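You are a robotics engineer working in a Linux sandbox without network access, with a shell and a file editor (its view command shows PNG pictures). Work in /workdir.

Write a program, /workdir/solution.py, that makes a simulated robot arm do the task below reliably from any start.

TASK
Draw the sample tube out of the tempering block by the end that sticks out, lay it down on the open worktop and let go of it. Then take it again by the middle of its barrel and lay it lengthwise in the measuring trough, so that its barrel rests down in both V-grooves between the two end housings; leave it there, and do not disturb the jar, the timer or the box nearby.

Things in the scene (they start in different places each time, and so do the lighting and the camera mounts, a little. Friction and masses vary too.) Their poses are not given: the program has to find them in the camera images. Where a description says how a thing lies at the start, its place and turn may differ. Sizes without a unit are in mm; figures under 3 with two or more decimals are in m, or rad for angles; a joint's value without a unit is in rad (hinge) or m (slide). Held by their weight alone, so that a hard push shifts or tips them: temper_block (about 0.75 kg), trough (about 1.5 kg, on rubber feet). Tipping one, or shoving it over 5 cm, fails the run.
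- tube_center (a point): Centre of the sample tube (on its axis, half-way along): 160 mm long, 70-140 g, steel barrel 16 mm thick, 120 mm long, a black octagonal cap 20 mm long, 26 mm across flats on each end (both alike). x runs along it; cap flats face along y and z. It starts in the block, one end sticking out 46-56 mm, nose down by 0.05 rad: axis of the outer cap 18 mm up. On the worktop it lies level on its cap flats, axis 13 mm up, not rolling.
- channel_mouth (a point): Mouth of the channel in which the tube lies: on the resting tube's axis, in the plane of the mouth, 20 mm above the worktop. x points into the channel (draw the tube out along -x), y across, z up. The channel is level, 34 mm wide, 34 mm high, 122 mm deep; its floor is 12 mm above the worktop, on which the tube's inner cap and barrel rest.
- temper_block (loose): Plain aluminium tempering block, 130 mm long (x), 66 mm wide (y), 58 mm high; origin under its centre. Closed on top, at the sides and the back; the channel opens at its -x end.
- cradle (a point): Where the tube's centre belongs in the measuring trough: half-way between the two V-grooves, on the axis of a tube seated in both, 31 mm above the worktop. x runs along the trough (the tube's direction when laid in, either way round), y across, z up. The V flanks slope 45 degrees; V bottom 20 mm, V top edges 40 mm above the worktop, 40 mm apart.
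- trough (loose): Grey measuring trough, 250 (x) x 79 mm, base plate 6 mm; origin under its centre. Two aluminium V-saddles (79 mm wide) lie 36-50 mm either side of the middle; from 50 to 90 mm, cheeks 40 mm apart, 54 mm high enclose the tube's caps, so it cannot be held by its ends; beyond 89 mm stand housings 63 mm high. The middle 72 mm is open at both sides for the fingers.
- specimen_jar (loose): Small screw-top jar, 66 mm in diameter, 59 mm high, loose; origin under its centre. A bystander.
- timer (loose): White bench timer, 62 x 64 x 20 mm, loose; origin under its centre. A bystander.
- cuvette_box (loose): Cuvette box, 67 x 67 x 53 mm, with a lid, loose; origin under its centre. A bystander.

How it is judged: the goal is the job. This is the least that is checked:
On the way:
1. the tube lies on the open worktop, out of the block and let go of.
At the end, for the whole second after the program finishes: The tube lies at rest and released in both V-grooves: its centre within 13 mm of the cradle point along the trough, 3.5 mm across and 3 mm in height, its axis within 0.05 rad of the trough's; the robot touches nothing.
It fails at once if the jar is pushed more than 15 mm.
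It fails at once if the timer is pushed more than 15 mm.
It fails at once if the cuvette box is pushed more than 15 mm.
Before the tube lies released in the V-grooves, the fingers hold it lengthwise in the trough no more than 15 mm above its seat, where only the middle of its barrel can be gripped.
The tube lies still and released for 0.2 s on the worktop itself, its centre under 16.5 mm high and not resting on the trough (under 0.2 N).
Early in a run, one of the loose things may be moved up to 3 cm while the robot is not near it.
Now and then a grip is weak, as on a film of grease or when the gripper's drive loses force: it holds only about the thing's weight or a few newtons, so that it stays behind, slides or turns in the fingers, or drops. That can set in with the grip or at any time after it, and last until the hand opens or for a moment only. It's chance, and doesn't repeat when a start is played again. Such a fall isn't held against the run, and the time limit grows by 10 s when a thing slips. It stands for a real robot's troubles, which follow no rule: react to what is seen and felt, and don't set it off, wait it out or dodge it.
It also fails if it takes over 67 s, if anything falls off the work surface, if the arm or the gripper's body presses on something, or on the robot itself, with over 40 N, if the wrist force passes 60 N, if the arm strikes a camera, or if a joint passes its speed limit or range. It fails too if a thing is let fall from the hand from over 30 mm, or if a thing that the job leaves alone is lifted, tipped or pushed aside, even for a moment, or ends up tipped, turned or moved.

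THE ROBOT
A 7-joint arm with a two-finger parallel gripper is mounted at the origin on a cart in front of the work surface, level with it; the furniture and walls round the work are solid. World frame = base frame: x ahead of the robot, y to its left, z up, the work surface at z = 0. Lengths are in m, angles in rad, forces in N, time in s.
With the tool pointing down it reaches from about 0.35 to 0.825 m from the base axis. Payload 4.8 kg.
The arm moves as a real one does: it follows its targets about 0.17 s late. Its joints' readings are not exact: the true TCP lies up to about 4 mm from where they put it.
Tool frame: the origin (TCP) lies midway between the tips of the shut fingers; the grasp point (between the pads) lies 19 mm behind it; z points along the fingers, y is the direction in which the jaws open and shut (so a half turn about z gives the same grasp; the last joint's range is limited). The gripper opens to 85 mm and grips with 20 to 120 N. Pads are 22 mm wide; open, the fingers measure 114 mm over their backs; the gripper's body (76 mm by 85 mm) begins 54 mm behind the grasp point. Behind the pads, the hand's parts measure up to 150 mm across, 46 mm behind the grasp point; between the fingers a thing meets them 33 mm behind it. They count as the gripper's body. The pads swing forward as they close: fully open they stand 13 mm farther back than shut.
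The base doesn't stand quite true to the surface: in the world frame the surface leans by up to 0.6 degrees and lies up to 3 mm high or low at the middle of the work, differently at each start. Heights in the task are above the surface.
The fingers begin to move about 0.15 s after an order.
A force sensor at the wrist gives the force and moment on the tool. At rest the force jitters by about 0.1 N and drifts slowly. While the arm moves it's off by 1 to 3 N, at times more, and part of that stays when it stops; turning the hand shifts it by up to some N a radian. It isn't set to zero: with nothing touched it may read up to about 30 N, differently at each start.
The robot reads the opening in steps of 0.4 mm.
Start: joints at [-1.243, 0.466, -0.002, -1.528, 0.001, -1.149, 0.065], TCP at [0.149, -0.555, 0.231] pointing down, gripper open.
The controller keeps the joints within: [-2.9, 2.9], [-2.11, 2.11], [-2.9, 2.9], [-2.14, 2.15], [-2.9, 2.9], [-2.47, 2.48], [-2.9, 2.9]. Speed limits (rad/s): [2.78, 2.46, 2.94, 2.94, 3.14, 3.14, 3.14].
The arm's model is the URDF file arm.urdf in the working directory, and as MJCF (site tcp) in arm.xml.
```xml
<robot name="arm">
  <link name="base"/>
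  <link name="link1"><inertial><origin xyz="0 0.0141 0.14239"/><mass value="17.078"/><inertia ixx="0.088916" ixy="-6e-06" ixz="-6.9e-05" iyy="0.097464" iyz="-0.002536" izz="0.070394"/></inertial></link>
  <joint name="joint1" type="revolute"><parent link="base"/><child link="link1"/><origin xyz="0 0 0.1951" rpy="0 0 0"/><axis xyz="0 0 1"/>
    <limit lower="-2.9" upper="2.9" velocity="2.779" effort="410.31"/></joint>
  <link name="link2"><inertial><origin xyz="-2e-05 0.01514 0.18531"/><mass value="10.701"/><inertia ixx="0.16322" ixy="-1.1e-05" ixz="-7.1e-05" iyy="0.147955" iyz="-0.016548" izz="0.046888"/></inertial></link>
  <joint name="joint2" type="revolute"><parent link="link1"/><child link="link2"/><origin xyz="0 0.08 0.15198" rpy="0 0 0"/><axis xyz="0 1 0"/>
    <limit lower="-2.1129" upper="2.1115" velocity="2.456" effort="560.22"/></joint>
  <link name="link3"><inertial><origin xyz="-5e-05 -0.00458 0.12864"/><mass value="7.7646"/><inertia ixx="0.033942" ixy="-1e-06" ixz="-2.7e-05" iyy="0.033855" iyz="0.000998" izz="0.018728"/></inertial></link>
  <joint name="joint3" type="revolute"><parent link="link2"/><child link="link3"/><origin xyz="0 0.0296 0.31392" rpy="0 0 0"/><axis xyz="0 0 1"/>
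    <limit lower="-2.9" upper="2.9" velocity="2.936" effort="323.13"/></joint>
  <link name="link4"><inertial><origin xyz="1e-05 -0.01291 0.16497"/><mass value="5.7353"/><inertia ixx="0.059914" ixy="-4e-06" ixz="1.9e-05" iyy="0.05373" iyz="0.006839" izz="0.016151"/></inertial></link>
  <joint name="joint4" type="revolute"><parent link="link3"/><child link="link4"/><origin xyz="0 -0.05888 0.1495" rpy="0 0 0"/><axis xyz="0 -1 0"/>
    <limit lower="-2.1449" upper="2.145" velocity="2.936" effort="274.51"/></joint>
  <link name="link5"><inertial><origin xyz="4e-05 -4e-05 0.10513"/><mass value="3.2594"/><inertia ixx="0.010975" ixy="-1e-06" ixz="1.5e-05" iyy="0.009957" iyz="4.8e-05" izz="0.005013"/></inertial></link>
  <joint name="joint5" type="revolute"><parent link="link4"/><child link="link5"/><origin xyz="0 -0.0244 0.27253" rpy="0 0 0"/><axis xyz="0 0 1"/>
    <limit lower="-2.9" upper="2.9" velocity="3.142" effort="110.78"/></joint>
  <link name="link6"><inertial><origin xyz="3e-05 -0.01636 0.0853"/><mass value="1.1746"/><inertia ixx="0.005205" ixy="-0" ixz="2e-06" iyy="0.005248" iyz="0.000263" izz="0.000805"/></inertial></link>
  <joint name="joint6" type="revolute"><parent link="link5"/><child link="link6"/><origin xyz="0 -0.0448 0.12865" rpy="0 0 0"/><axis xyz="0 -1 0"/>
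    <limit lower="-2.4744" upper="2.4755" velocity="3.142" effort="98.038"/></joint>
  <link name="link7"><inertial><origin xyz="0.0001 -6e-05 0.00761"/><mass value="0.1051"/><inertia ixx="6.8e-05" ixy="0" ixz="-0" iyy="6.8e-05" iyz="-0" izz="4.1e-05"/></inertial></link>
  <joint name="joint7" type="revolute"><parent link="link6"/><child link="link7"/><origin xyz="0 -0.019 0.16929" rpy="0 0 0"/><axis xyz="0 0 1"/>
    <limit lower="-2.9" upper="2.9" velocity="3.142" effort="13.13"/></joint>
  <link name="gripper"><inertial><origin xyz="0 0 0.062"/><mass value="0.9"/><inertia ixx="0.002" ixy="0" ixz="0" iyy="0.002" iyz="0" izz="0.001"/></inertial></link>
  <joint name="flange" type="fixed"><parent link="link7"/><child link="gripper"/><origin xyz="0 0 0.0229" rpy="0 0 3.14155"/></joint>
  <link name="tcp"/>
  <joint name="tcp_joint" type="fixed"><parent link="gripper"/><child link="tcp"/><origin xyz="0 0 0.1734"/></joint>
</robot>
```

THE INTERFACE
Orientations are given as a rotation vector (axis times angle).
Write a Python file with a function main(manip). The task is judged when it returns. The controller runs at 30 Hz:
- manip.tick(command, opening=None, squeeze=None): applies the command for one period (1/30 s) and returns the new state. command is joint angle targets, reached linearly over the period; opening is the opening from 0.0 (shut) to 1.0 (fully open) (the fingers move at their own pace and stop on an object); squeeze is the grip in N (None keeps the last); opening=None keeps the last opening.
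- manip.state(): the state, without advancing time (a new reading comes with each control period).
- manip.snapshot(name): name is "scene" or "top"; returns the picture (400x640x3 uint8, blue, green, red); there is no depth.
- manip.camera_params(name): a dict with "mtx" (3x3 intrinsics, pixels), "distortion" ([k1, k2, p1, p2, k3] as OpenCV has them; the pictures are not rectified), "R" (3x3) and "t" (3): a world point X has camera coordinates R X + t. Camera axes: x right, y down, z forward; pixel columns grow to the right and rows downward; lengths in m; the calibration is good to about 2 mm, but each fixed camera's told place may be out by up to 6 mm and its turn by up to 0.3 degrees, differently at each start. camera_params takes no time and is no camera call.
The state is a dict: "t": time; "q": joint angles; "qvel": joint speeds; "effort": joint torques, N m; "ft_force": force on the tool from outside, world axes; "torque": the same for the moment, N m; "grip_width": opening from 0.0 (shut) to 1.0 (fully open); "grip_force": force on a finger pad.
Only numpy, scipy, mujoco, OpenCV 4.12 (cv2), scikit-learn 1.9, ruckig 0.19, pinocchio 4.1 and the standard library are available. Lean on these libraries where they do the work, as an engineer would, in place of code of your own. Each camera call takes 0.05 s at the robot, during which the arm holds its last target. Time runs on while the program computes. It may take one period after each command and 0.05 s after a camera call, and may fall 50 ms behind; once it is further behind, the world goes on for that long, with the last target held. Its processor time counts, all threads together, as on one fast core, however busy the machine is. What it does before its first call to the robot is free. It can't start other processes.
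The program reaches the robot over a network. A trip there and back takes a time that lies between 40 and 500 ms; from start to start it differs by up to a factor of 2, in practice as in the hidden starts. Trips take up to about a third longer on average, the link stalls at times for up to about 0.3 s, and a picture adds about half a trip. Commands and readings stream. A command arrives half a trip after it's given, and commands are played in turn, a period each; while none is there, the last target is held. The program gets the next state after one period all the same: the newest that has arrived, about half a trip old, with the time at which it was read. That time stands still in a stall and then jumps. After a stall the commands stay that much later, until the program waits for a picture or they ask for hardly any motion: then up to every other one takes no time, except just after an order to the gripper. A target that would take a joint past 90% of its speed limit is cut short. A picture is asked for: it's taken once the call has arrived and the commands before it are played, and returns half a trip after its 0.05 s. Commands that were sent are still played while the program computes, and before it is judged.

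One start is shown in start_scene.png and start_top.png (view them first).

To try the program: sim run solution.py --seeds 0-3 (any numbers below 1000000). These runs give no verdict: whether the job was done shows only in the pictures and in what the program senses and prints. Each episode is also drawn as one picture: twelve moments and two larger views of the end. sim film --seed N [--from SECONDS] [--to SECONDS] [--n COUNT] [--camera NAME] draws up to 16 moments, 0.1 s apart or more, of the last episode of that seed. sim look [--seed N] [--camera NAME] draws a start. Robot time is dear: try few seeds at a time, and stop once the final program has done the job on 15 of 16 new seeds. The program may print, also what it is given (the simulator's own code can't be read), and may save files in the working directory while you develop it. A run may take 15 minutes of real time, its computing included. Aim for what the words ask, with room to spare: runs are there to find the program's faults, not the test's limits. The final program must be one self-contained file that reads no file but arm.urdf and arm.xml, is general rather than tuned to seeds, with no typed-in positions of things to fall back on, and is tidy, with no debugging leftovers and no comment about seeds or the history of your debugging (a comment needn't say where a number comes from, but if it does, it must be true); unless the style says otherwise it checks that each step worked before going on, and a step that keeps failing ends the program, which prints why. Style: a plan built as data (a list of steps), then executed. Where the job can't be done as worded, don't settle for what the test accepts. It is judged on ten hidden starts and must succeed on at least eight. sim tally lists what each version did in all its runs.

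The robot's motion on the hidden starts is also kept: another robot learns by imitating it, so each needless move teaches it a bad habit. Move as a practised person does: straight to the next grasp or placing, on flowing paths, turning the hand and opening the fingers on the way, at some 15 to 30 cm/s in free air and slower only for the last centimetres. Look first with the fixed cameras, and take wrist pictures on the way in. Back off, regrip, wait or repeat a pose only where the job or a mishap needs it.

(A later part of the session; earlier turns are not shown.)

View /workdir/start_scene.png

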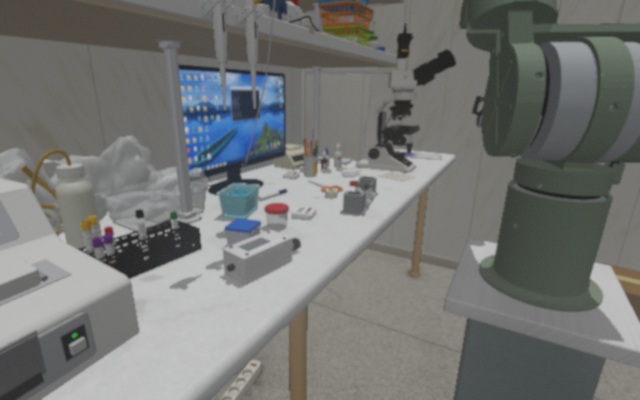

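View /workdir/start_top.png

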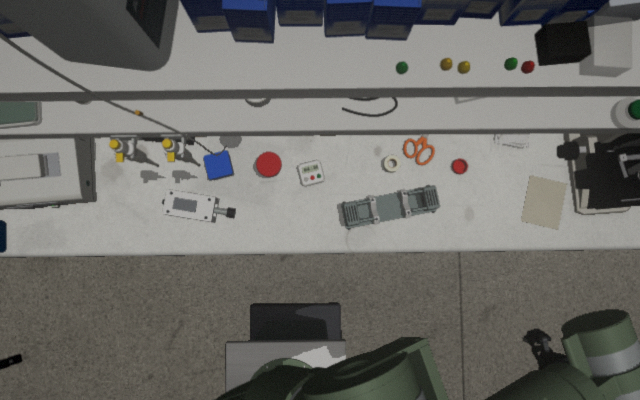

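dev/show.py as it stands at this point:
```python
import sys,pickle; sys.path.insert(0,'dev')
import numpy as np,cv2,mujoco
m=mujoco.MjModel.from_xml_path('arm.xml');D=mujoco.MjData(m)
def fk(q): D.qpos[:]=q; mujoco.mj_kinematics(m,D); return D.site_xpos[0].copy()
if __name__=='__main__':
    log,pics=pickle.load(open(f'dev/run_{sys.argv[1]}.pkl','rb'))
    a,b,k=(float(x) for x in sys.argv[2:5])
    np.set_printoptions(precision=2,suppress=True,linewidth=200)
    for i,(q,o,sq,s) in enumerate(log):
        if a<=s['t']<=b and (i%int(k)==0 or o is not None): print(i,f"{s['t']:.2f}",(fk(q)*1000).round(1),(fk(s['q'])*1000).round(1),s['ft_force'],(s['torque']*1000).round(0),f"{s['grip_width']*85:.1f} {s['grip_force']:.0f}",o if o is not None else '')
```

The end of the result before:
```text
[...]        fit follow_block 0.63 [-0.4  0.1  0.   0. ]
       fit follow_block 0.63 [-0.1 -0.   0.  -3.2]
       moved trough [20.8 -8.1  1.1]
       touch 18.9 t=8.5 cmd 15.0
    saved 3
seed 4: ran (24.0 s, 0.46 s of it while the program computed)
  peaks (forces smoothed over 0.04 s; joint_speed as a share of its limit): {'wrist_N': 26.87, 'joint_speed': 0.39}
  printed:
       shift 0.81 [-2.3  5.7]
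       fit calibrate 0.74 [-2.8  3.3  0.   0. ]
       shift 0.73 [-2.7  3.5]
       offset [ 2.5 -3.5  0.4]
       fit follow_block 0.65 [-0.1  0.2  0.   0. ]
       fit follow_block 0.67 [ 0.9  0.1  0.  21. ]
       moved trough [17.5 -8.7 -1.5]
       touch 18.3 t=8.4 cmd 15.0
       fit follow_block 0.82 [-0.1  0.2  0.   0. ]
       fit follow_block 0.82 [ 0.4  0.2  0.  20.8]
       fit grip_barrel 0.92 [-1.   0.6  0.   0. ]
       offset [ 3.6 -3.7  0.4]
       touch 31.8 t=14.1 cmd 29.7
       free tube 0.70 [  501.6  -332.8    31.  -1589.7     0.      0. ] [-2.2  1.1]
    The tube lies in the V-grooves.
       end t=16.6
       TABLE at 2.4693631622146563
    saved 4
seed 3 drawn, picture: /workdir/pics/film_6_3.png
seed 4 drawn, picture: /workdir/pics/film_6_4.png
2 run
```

```bash
cd /workdir; python dev/show.py 3 7.2 9 1; echo; python dev/show.py 4 7.6 8.8 1; echo;  python dev/show.py 4 9.6 15 2
```

```text
187 7.20 [469.2 -59.8  21. ] [468.1 -36.7  17.8] [ 4.27 -0.59 -1.71] [-37. -57.  42.] 24.5 44 
188 7.23 [469.3 -63.1  21.3] [468.1 -40.1  18.1] [ 5.18 -0.57 -1.65] [-40. -52.  42.] 24.5 44 
189 7.26 [469.4 -66.4  21.7] [468.2 -42.6  18.4] [ 4.5  -0.14 -1.77] [-27. -62.  41.] 24.5 44 
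190 7.29 [469.5 -69.5  22.1] [468.3 -45.9  18.8] [ 4.14 -0.58 -1.56] [-31. -55.  35.] 24.5 44 
191 7.32 [469.6 -72.2  22.4] [468.4 -48.4  19.1] [ 3.99 -0.53 -1.06] [-31. -58.  34.] 24.5 44 
192 7.32 [469.7 -74.4  22.6] [468.4 -48.4  19.1] [ 3.99 -0.53 -1.06] [-31. -58.  34.] 24.5 44 
193 7.32 [469.7 -75.9  22.6] [468.4 -48.4  19.1] [ 3.99 -0.53 -1.06] [-31. -58.  34.] 24.5 44 
194 7.42 [469.8 -76.7  22.1] [469.  -59.3  20.8] [ 4.66  0.52 -1.5 ] [-23. -64.  38.] 24.5 44 
195 7.46 [469.8 -77.1  21. ] [469.1 -62.5  21.2] [ 4.22 -0.47 -0.95] [-46. -53.  41.] 24.5 44 
196 7.49 [469.8 -77.2  19.6] [469.2 -65.2  21.7] [ 5.16 -0.81 -0.83] [-72. -59.  41.] 24.5 44 
197 7.53 [469.8 -77.2  17.9] [469.3 -67.3  22. ] [ 5.29 -0.72 -1.79] [-43. -57.  47.] 24.5 44 
198 7.56 [469.8 -77.2  16.2] [469.4 -69.1  22.2] [ 4.93 -0.79 -1.46] [-23. -54.  41.] 24.5 44 
199 7.59 [469.8 -77.2  14.6] [469.4 -70.7  22.4] [ 4.32 -0.21 -1.32] [-18. -56.  43.] 24.5 44 
200 7.62 [469.8 -77.2  13.5] [469.5 -72.3  22.6] [ 4.77 -0.05 -1.39] [-22. -59.  43.] 24.5 44 
201 7.66 [469.8 -77.2  12.8] [469.5 -73.8  22.7] [ 3.88 -0.9  -1.49] [-26. -60.  43.] 24.5 44 
202 7.70 [469.8 -77.2  12.3] [469.5 -75.5  22.8] [ 4.36 -0.85 -1.38] [-25. -56.  35.] 24.5 44 
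203 7.72 [469.8 -77.2  11.8] [469.5 -76.2  22.9] [ 4.49 -0.97 -1.16] [-27. -71.  37.] 24.5 44 
204 7.76 [469.8 -77.2  11.4] [469.3 -77.1  22.9] [ 4.22 -0.58 -1.02] [-19. -65.  50.] 24.5 44 
205 7.79 [469.8 -77.2  11. ] [469.3 -77.6  22.7] [ 3.26 -1.07 -0.89] [-35.  22.  49.] 24.5 44 
206 7.83 [469.8 -77.2  10.5] [470.  -77.9  22.1] [ 4.05 -1.09 -0.54] [-15. -36.  41.] 24.5 44 
207 7.87 [469.8 -77.2  10.1] [470.8 -77.9  20.9] [ 4.42 -1.05 -0.41] [ -3. -93.  38.] 24.5 44 
208 7.90 [469.8 -77.2   9.7] [470.9 -77.9  19.6] [ 4.03 -0.66 -0.01] [ -5. -79.  35.] 24.5 44 
209 7.92 [469.8 -77.2   9.2] [470.7 -77.9  18.4] [ 4.11 -0.33 -0.44] [-10. -69.  45.] 24.5 44 
210 7.97 [469.8 -77.2   8.8] [470.2 -77.9  16.4] [ 4.07 -0.24 -0.83] [ -3. -58.  46.] 24.5 44 
211 7.99 [469.8 -77.2   8.4] [469.8 -77.8  15.1] [ 3.77 -0.42 -1.05] [ -5. -52.  31.] 24.5 44 
212 8.03 [469.8 -77.2   7.9] [469.3 -77.8  13.6] [ 3.8  -0.26 -0.86] [-10. -55.  40.] 24.5 44 
213 8.06 [469.8 -77.2   7.5] [468.9 -77.8  12.2] [ 4.67 -0.63 -1.38] [-15. -47.  46.] 24.5 44 
214 8.09 [469.8 -77.2   7.1] [468.5 -77.6  11.1] [ 4.58 -0.18 -1.14] [-15. -44.  43.] 24.5 44 
215 8.13 [469.8 -77.2   6.6] [468.4 -77.4   9.9] [ 4.01 -0.77 -1.32] [ -9. -48.  40.] 24.5 44 
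216 8.16 [469.8 -77.2   6.2] [468.4 -77.2   9.4] [ 4.09 -0.47 -1.51] [ -7. -54.  42.] 24.5 44 
217 8.19 [469.8 -77.2   5.8] [468.5 -77.1   8.9] [ 4.23 -0.59 -1.49] [  0. -56.  45.] 24.5 44 
218 8.22 [469.8 -77.2   5.3] [468.7 -77.    8.5] [ 4.18 -0.26 -1.36] [-10. -52.  43.] 24.5 44 
219 8.26 [469.8 -77.2   4.9] [469.  -76.9   8.3] [ 3.84  0.02 -1.24] [ -4. -61.  39.] 24.5 44 
220 8.29 [469.8 -77.2   4.5] [469.3 -76.9   8.2] [ 4.2  -0.15 -0.86] [ -8. -51.  45.] 24.5 44 
221 8.33 [469.8 -77.2   4. ] [469.6 -76.9   8. ] [ 4.57 -0.4  -1.17] [-10. -57.  35.] 24.5 44 
222 8.37 [469.8 -77.2   3.6] [469.9 -76.9   7.9] [ 4.33 -0.58 -0.88] [-10. -60.  46.] 24.5 44 
223 8.39 [469.8 -77.2   3.2] [470.  -76.9   7.7] [ 4.19 -0.59 -0.77] [  1. -61.  43.] 24.5 44 
224 8.43 [469.8 -77.2   2.7] [470.2 -77.    7.5] [ 4.47 -0.81 -0.98] [  0. -61.  46.] 24.5 44 
225 8.46 [469.8 -77.2   2.5] [470.2 -77.1   7.2] [ 4.38 -0.3  -0.73] [ 37. -45.  53.] 24.5 44 
226 8.49 [469.8 -77.2   2.5] [470.3 -77.2   6.8] [ 4.41 -0.34 -0.64] [ 87. -33.  52.] 24.5 44 
227 8.53 [469.8 -77.2   2.5] [470.2 -77.2   6.3] [ 4.6  -0.22 -0.47] [145. -44.  55.] 24.5 44 
228 8.57 [469.8 -77.2   2.5] [470.2 -77.3   5.7] [ 4.83 -0.36 -0.15] [145. -76.  30.] 24.5 45 
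229 8.59 [469.8 -77.2   2.5] [470.1 -77.3   5.2] [ 4.8  -0.66  0.44] [117. -96.  16.] 24.5 45 
230 8.62 [469.8 -77.2   2.5] [470.1 -77.3   4.7] [ 4.8  -0.68  0.74] [ 156. -108.   12.] 24.5 45 
231 8.66 [469.8 -77.2   2.5] [470.  -77.3   4.1] [ 4.76 -0.47  1.07] [ 192. -124.    1.] 24.5 45 
232 8.70 [469.8 -77.2   2.5] [470.  -77.3   3.6] [ 0.69  3.98 37.71] [524. 661. -61.] 24.5 49 

201 7.60 [ 417.9 -111.5   18.2] [ 417.7 -111.    28.5] [-11.3    0.46  -3.24] [-18. 354.  84.] 24.9 42 
202 7.63 [ 417.9 -111.5   17.8] [ 418.7 -111.3   28.2] [-11.12   1.03  -3.69] [ -4. 318.  74.] 24.9 42 
203 7.67 [ 417.9 -111.5   17.3] [ 419.5 -111.6   27.5] [-10.53   0.93  -3.71] [-13. 310.  82.] 24.9 42 
204 7.70 [ 417.9 -111.5   16.9] [ 419.8 -111.8   26.5] [-10.24   0.47  -3.69] [ -6. 307.  87.] 24.9 42 
205 7.73 [ 417.9 -111.5   16.5] [ 419.8 -112.1   25.1] [-10.81  -0.07  -3.75] [  3. 313.  82.] 24.9 42 
206 7.77 [ 417.9 -111.5   16. ] [ 419.4 -112.2   23.6] [-10.7   -0.46  -3.56] [  2. 317.  79.] 24.9 42 
207 7.80 [ 417.9 -111.5   15.6] [ 418.8 -112.4   21.9] [-10.29   0.03  -4.68] [ -6. 324.  80.] 24.9 42 
208 7.83 [ 417.9 -111.5   15.2] [ 418.1 -112.4   20.3] [-10.68   0.25  -4.86] [  0. 331.  81.] 24.9 42 
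209 7.87 [ 417.9 -111.5   14.7] [ 417.5 -112.5   18.8] [-10.27   0.55  -3.74] [  2. 334.  78.] 24.9 42 
210 7.90 [ 417.9 -111.5   14.3] [ 417.  -112.5   17.5] [-10.51   0.98  -4.38] [  2. 336.  84.] 24.9 42 
211 7.93 [ 417.9 -111.5   13.9] [ 416.6 -112.5   16.4] [-11.24   0.99  -4.58] [  1. 334.  82.] 24.9 42 
212 7.97 [ 417.9 -111.5   13.4] [ 416.4 -112.6   15.6] [-11.13   0.76  -4.59] [  3. 336.  79.] 24.9 42 
213 8.00 [ 417.9 -111.5   13. ] [ 416.3 -112.6   15. ] [-11.37   0.93  -4.27] [ 15. 336.  86.] 24.9 42 
214 8.03 [ 417.9 -111.5   12.6] [ 416.4 -112.7   14.6] [-11.11   0.63  -3.67] [ 50. 338.  90.] 24.9 42 
215 8.07 [ 417.9 -111.5   12.1] [ 416.6 -112.8   14.4] [-11.37  -0.07  -4.06] [ 64. 342. 102.] 24.9 42 
216 8.10 [ 417.9 -111.5   11.7] [ 416.9 -112.8   14.2] [-11.38  -0.07  -3.93] [ 69. 347. 106.] 24.9 42 
217 8.13 [ 417.9 -111.5   11.3] [ 417.2 -112.7   14.2] [-11.37  -0.03  -3.73] [ 60. 348.  99.] 24.9 42 
218 8.17 [ 417.9 -111.5   10.8] [ 417.6 -112.6   14.1] [-11.34  -0.37  -3.39] [ 68. 341.  96.] 24.9 42 
219 8.20 [ 417.9 -111.5   10.4] [ 417.9 -112.5   13.9] [-11.12  -0.23  -3.47] [ 76. 341.  94.] 24.9 42 
220 8.23 [ 417.9 -111.5   10. ] [ 418.2 -112.3   13.7] [-10.91   0.12  -2.96] [ 84. 323.  92.] 24.9 42 
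221 8.26 [ 417.9 -111.5    9.5] [ 418.3 -112.2   13.5] [-10.95   0.34  -2.82] [ 93. 325.  92.] 24.9 42 
222 8.30 [ 417.9 -111.5    9.1] [ 418.5 -112.    13.1] [-11.02   0.32  -2.44] [107. 317.  85.] 24.9 42 
223 8.32 [ 417.9 -111.5    8.7] [ 418.5 -112.    12.8] [-11.1    0.21  -2.41] [130. 303.  83.] 24.9 42 
224 8.37 [ 417.9 -111.5    8.4] [ 418.5 -111.9   12.2] [-11.37  -0.01  -1.98] [158. 274.  58.] 24.9 42 
225 8.40 [ 417.9 -111.5    8.4] [ 418.5 -111.8   11.7] [-11.5   -0.28  -1.84] [183. 250.  53.] 24.9 42 
226 8.43 [ 417.9 -111.5    8.4] [ 418.4 -111.8   11.1] [-11.45  -0.53  -1.28] [209. 243.  54.] 24.9 42 
227 8.47 [ 417.9 -111.5    8.4] [ 418.3 -111.7   10.5] [-11.55  -0.19  -0.72] [244. 227.  40.] 24.9 42 
228 8.50 [ 417.9 -111.5    8.4] [ 418.2 -111.7    9.9] [-11.6   -0.68  -0.64] [271. 191.  23.] 24.9 42 
229 8.53 [ 417.9 -111.5    8.4] [ 418.1 -111.7    9.4] [-11.41  -1.    -0.41] [299. 156.   7.] 24.9 43 
230 8.57 [ 417.9 -111.5    8.4] [ 417.9 -111.7    8.9] [-12.06  -0.65  -1.13] [266. 323.  91.] 24.9 42 
231 8.60 [ 417.9 -111.5    8.4] [ 417.7 -111.7    8.6] [-11.22  -1.06  -0.85] [274. 217.  38.] 24.9 42 
232 8.63 [ 417.9 -111.5    8.4] [ 417.6 -111.7    8.3] [-10.91  -1.08  -0.51] [286. 160.  11.] 24.9 43 0.5176470588235293

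256 9.60 [429.4 -45.6   6.5] [425.1 -75.9   7.8] [-11.29   0.46  -2.67] [ 46. 330.  81.] 44.2 0 
258 9.67 [429.8 -43.1   6.4] [426.3 -65.3   7.5] [-10.68   0.27  -2.12] [ 68. 319.  82.] 44.2 0 
260 9.73 [429.9 -42.6   6.4] [427.3 -56.    7.1] [-10.95   0.4   -2.44] [ 84. 307.  91.] 44.2 0 
262 9.80 [429.9 -42.5   6.4] [427.4 -49.2   6.8] [-10.71  -0.31  -2.46] [ 90. 321.  82.] 44.2 0 
264 9.87 [429.9 -42.5   6.4] [427.2 -45.4   6.6] [-11.58   0.2   -2.83] [ 92. 315.  85.] 44.2 0 
266 9.93 [429.9 -42.5   6.4] [427.  -43.8   6.4] [-10.94   0.12  -3.17] [ 62. 312.  85.] 44.2 0 
268 10.00 [429.9 -42.5   6.4] [426.8 -43.6   6.4] [-11.11   0.07  -2.9 ] [ 56. 311.  88.] 44.2 0 
270 10.07 [429.9 -42.5   6.4] [426.8 -43.5   6.3] [-11.55  -0.05  -3.45] [ 44. 330.  77.] 44.2 0 
272 10.13 [429.9 -42.5   6.4] [427.7 -43.3   6.3] [-11.2    0.21  -3.2 ] [ 45. 322.  85.] 44.2 0 
274 10.20 [429.9 -42.5   6.4] [428.7 -43.    6.3] [-10.98   0.71  -2.88] [ 56. 312.  82.] 44.2 0 0.0
276 10.27 [429.9 -42.5   6.4] [429.2 -42.8   6.2] [-11.11   0.4   -3.36] [ 47. 315.  81.] 44.2 0 
278 10.33 [429.9 -42.5   6.4] [429.4 -42.7   6.2] [-11.4    0.11  -3.24] [ 46. 318.  82.] 44.2 0 
280 10.40 [429.9 -42.5   6.4] [429.4 -42.7   6.2] [-11.22   0.42  -3.21] [ 49. 320.  86.] 41.6 0 
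282 10.47 [429.9 -42.5   6.4] [429.4 -42.7   6.2] [-11.32   0.11  -3.33] [ 47. 316.  82.] 31.9 0 
284 10.53 [429.9 -42.5   6.4] [429.5 -42.6   6.2] [-11.34   0.1   -3.24] [ 54. 326.  86.] 21.9 0 
286 10.60 [429.9 -42.5   6.4] [429.6 -42.6   6.3] [-12.37   1.07   3.94] [ 93. 610.  92.] 14.9 22 
288 10.67 [429.9 -42.5   6.4] [429.6 -42.6   6.3] [-12.44   1.25   1.88] [160. 578.  82.] 14.9 22 
290 10.88 [429.9 -42.5   6.6] [429.6 -42.6   6.3] [-12.53   1.14   1.78] [140. 591.  86.] 14.9 22 
292 10.94 [429.9 -42.5   8.4] [429.6 -42.6   6.3] [-12.5    1.16   1.79] [133. 592.  89.] 14.9 22 
294 11.01 [429.9 -42.5  12.9] [429.6 -42.6   6.3] [-12.59   1.2    1.82] [139. 595.  82.] 14.9 22 
296 11.07 [429.9 -42.6  20.5] [429.2 -42.7   6.3] [-10.22   1.15  -0.06] [ 81. 122. 114.] 14.9 22 
298 11.14 [430.2 -43.3  30.9] [427.5 -42.8   6.5] [-10.68   0.3   -4.33] [ 61. 301.  82.] 14.9 22 
300 11.21 [431.2 -46.2  42.7] [425.4 -42.7   8.6] [-11.79  -0.02  -5.23] [ 73. 326.  80.] 14.9 22 
302 11.28 [433.2 -51.9  54.7] [424.8 -42.4  14.1] [-11.71   0.26  -4.56] [ 90. 324.  76.] 14.9 22 
304 11.34 [436.2 -60.5  66.2] [425.9 -42.7  23.5] [-12.88   0.84  -6.04] [110. 324.  82.] 14.9 22 
306 11.41 [440.3 -72.1  75.8] [428.4 -44.7  35.6] [-11.41   1.78  -5.5 ] [119. 321.  77.] 14.9 22 
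308 11.47 [445.4 -86.6  82.6] [431.8 -49.1  48.8] [-9.76  2.26 -5.6 ] [126. 332.  88.] 14.9 22 
310 11.53 [ 451.2 -103.3   86.2] [435.7 -55.4  60.3] [-11.22   2.47  -5.02] [124. 341.  80.] 14.9 22 
312 11.61 [ 457.4 -120.9   87.3] [441.8 -67.1  73.6] [-12.2    1.36  -3.98] [134. 342.  82.] 14.9 22 
314 11.68 [ 463.6 -138.5   87.4] [448.  -81.1  82.9] [-9.56  0.52 -4.22] [ 90. 344.  83.] 14.9 22 
316 11.74 [ 469.8 -156.1   87.4] [454.1 -96.9  88.9] [-11.27   1.95  -3.81] [ 83. 348.  79.] 14.9 22 
318 11.81 [ 475.9 -173.7   87.4] [ 460.  -113.9   92.2] [-10.88   0.43  -3.33] [ 63. 368.  83.] 14.9 22 
320 11.88 [ 482.1 -191.3   87.4] [ 465.9 -131.7   93.9] [-13.28  -0.78  -2.23] [ 35. 365.  84.] 14.9 22 
322 11.94 [ 488.2 -208.8   87.4] [ 471.5 -149.4   94.3] [-11.54  -1.    -1.76] [ 41. 365.  86.] 14.9 22 
324 12.01 [ 494.  -225.    87.4] [ 476.9 -167.1   93.8] [-11.24  -1.73  -2.97] [ 41. 383.  83.] 14.9 22 
326 12.07 [ 498.8 -238.8   87.4] [ 482.5 -184.6   93.2] [-11.09   0.01  -4.22] [ 36. 384.  85.] 14.9 22 
328 12.13 [ 502.6 -249.6   87.4] [ 487.4 -199.8   92.7] [-10.69  -0.2   -5.27] [ 16. 387.  87.] 14.9 22 
330 12.21 [ 505.4 -257.6   87.1] [ 493.6 -218.4   92.3] [-11.92  -0.44  -4.4 ] [-14. 394.  86.] 14.9 22 
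332 12.28 [ 507.1 -262.5   85.4] [ 498.5 -233.1   92. ] [-10.31   0.9   -4.37] [-37. 389.  87.] 14.9 22 
334 12.34 [ 507.9 -264.7   81.1] [ 502.5 -245.3   91.6] [-10.37  -0.99  -3.25] [-40. 396.  85.] 14.9 22 
336 12.41 [ 508.  -265.2   74.9] [ 505.8 -254.6   91. ] [-11.21  -1.59  -4.86] [-43. 396.  79.] 14.9 22 
338 12.47 [ 508.  -265.2   68.2] [ 508.3 -260.9   89.6] [-10.94  -1.46  -3.72] [-73. 355.  90.] 14.9 22 
340 12.54 [ 508.  -265.2   61.5] [ 508.2 -263.4   86.2] [-11.13  -1.24  -3.93] [-20. 437.  86.] 14.9 22 
342 12.61 [ 508.  -265.2   54.9] [ 508.6 -264.3   80.8] [-10.93   0.45  -4.39] [-10. 419.  88.] 14.9 22 
344 12.68 [ 508.  -265.2   48.2] [ 510.4 -265.    74.6] [-10.43   0.8   -3.99] [ -5. 402.  97.] 14.9 22 
346 12.74 [ 508.  -265.2   41.8] [ 511.8 -265.5   67.6] [-12.43   0.48  -4.35] [  1. 413.  90.] 14.9 22 
348 12.81 [ 508.  -265.2   37. ] [ 512.9 -265.9   60.3] [-10.09  -0.5   -4.08] [-16. 382.  92.] 14.9 22 
350 12.88 [ 508.  -265.2   34.8] [ 512.4 -265.8   52.4] [-10.18  -0.14  -3.62] [ -5. 386.  89.] 14.9 22 
352 12.94 [ 508.  -265.2   33.9] [ 510.4 -265.2   44.6] [-11.63  -1.03  -5.46] [ -3. 411.  94.] 14.9 22 
354 13.01 [ 508.  -265.2   33.3] [ 508.3 -264.6   38.2] [-10.71  -0.03  -4.31] [  7. 426.  97.] 14.9 22 
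356 13.07 [ 508.  -265.2   32.7] [ 507.1 -264.3   34.2] [-11.23   0.1   -5.09] [ 13. 429.  95.] 14.9 22 
358 13.14 [ 508.  -265.2   32.1] [ 507.1 -264.4   32.6] [-11.23  -0.13  -5.06] [  6. 417.  91.] 14.9 22 
360 13.21 [ 508.  -265.2   31.5] [ 507.8 -264.8   32.6] [-10.77   0.14  -4.58] [  5. 400.  92.] 14.9 22 
362 13.28 [ 508.  -265.2   30.9] [ 508.4 -265.1   32.6] [-11.23   0.11  -4.28] [  1. 415.  99.] 14.9 22 
364 13.34 [ 508.  -265.2   30.3] [ 508.9 -265.3   32.7] [-11.82   0.15  -4.03] [ -1. 411.  93.] 14.9 22 
366 13.41 [ 508.  -265.2   29.7] [ 509.3 -265.5   32.7] [-10.87  -0.05  -4.27] [-13. 387.  93.] 14.9 22 
368 13.47 [ 508.  -265.2   29.1] [ 509.2 -265.5   32.5] [-11.1   -0.13  -4.3 ] [ -2. 409.  94.] 14.9 22 
370 13.54 [ 508.  -265.2   28.5] [ 509.  -265.4   32.2] [-11.12  -0.09  -4.53] [  6. 417.  91.] 14.9 22 
372 13.61 [ 508.  -265.2   27.9] [ 508.9 -265.3   31.7] [-11.25   0.09  -4.65] [  4. 407.  95.] 14.9 22 
374 13.68 [ 508.  -265.2   27.3] [ 508.8 -265.3   30.8] [-11.59   0.37  -4.22] [  2. 417.  96.] 14.9 22 
376 13.74 [ 508.  -265.2   26.7] [ 508.6 -265.2   29.6] [-11.42  -0.44  -4.48] [  4. 415.  90.] 14.9 22 
378 13.81 [ 508.  -265.2   26.1] [ 508.4 -265.1   28.4] [-11.14  -0.44  -4.64] [  0. 405.  89.] 14.9 22 
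380 13.88 [ 508.  -265.2   25.5] [ 508.2 -265.1   27.4] [-11.24  -0.14  -4.85] [ -1. 423.  91.] 14.9 22 
382 13.94 [ 508.  -265.2   24.9] [ 508.2 -265.    26.6] [-12.11  -0.27  -3.32] [-64. 556.  48.] 14.9 22 
384 14.01 [ 508.  -265.2   24.3] [ 508.2 -265.1   26.1] [-12.91   0.5   -1.52] [-47. 677.  16.] 14.9 22 
386 14.07 [ 508.  -265.2   23.7] [ 508.3 -265.1   25.6] [-13.33   1.05  -0.65] [-27. 822. -15.] 14.9 22 
388 14.14 [ 508.  -265.2   23.1] [ 508.3 -265.1   25.2] [-12.75   0.37   1.01] [-230.  671.    5.] 14.9 22 
390 14.21 [ 508.  -265.2   23.1] [ 508.1 -265.    24.6] [-13.25   0.57   4.59] [-169.  659.   80.] 14.9 23 
392 14.28 [ 508.  -265.2   23.2] [ 507.9 -265.    24.1] [-17.     0.67  12.71] [-212. 1173.  143.] 14.9 23 0.4235294117647058
394 14.34 [ 508.  -265.2   23.2] [ 507.8 -265.    23.8] [-19.62   0.32  19.36] [-307. 1548.  181.] 14.9 24 
396 14.41 [ 508.  -265.2   23.2] [ 507.8 -264.9   23.7] [-19.82   1.37  22.75] [-144. 1596.  173.] 14.9 25 
398 14.47 [ 508.  -265.2   23.2] [ 507.9 -264.9   23.6] [-11.62  -0.13  -3.44] [ 37. 429.  94.] 17.4 0 
400 14.54 [ 508.  -265.2   23.2] [ 508.4 -265.1   23.5] [-11.16  -0.14  -3.09] [ -9. 380.  98.] 27.1 0 
402 14.61 [ 508.  -265.2   23.2] [ 508.3 -265.1   23.3] [-11.12  -0.34  -3.08] [ -2. 389.  93.] 35.6 0 
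404 14.68 [ 508.  -265.2   23.4] [ 508.1 -265.    23.1] [-11.33   0.04  -3.38] [  3. 396.  93.] 36.0 0 
406 14.74 [ 508.  -265.2   25.1] [ 508.1 -265.    22.9] [-11.32  -0.25  -3.37] [-10. 394.  98.] 36.0 0 
408 14.81 [ 508.  -265.2   29.7] [ 508.1 -265.    22.9] [-11.22  -0.24  -3.29] [ -7. 391.  90.] 36.0 0 
410 14.88 [ 508.  -265.2   37.3] [ 508.1 -265.    22.9] [-11.2   -0.19  -3.44] [ -6. 392.  90.] 36.0 0 
412 14.94 [ 508.  -265.2   47.3] [ 508.1 -265.    23. ] [-10.82  -0.43  -3.79] [-31. 352.  93.] 36.0 0
```

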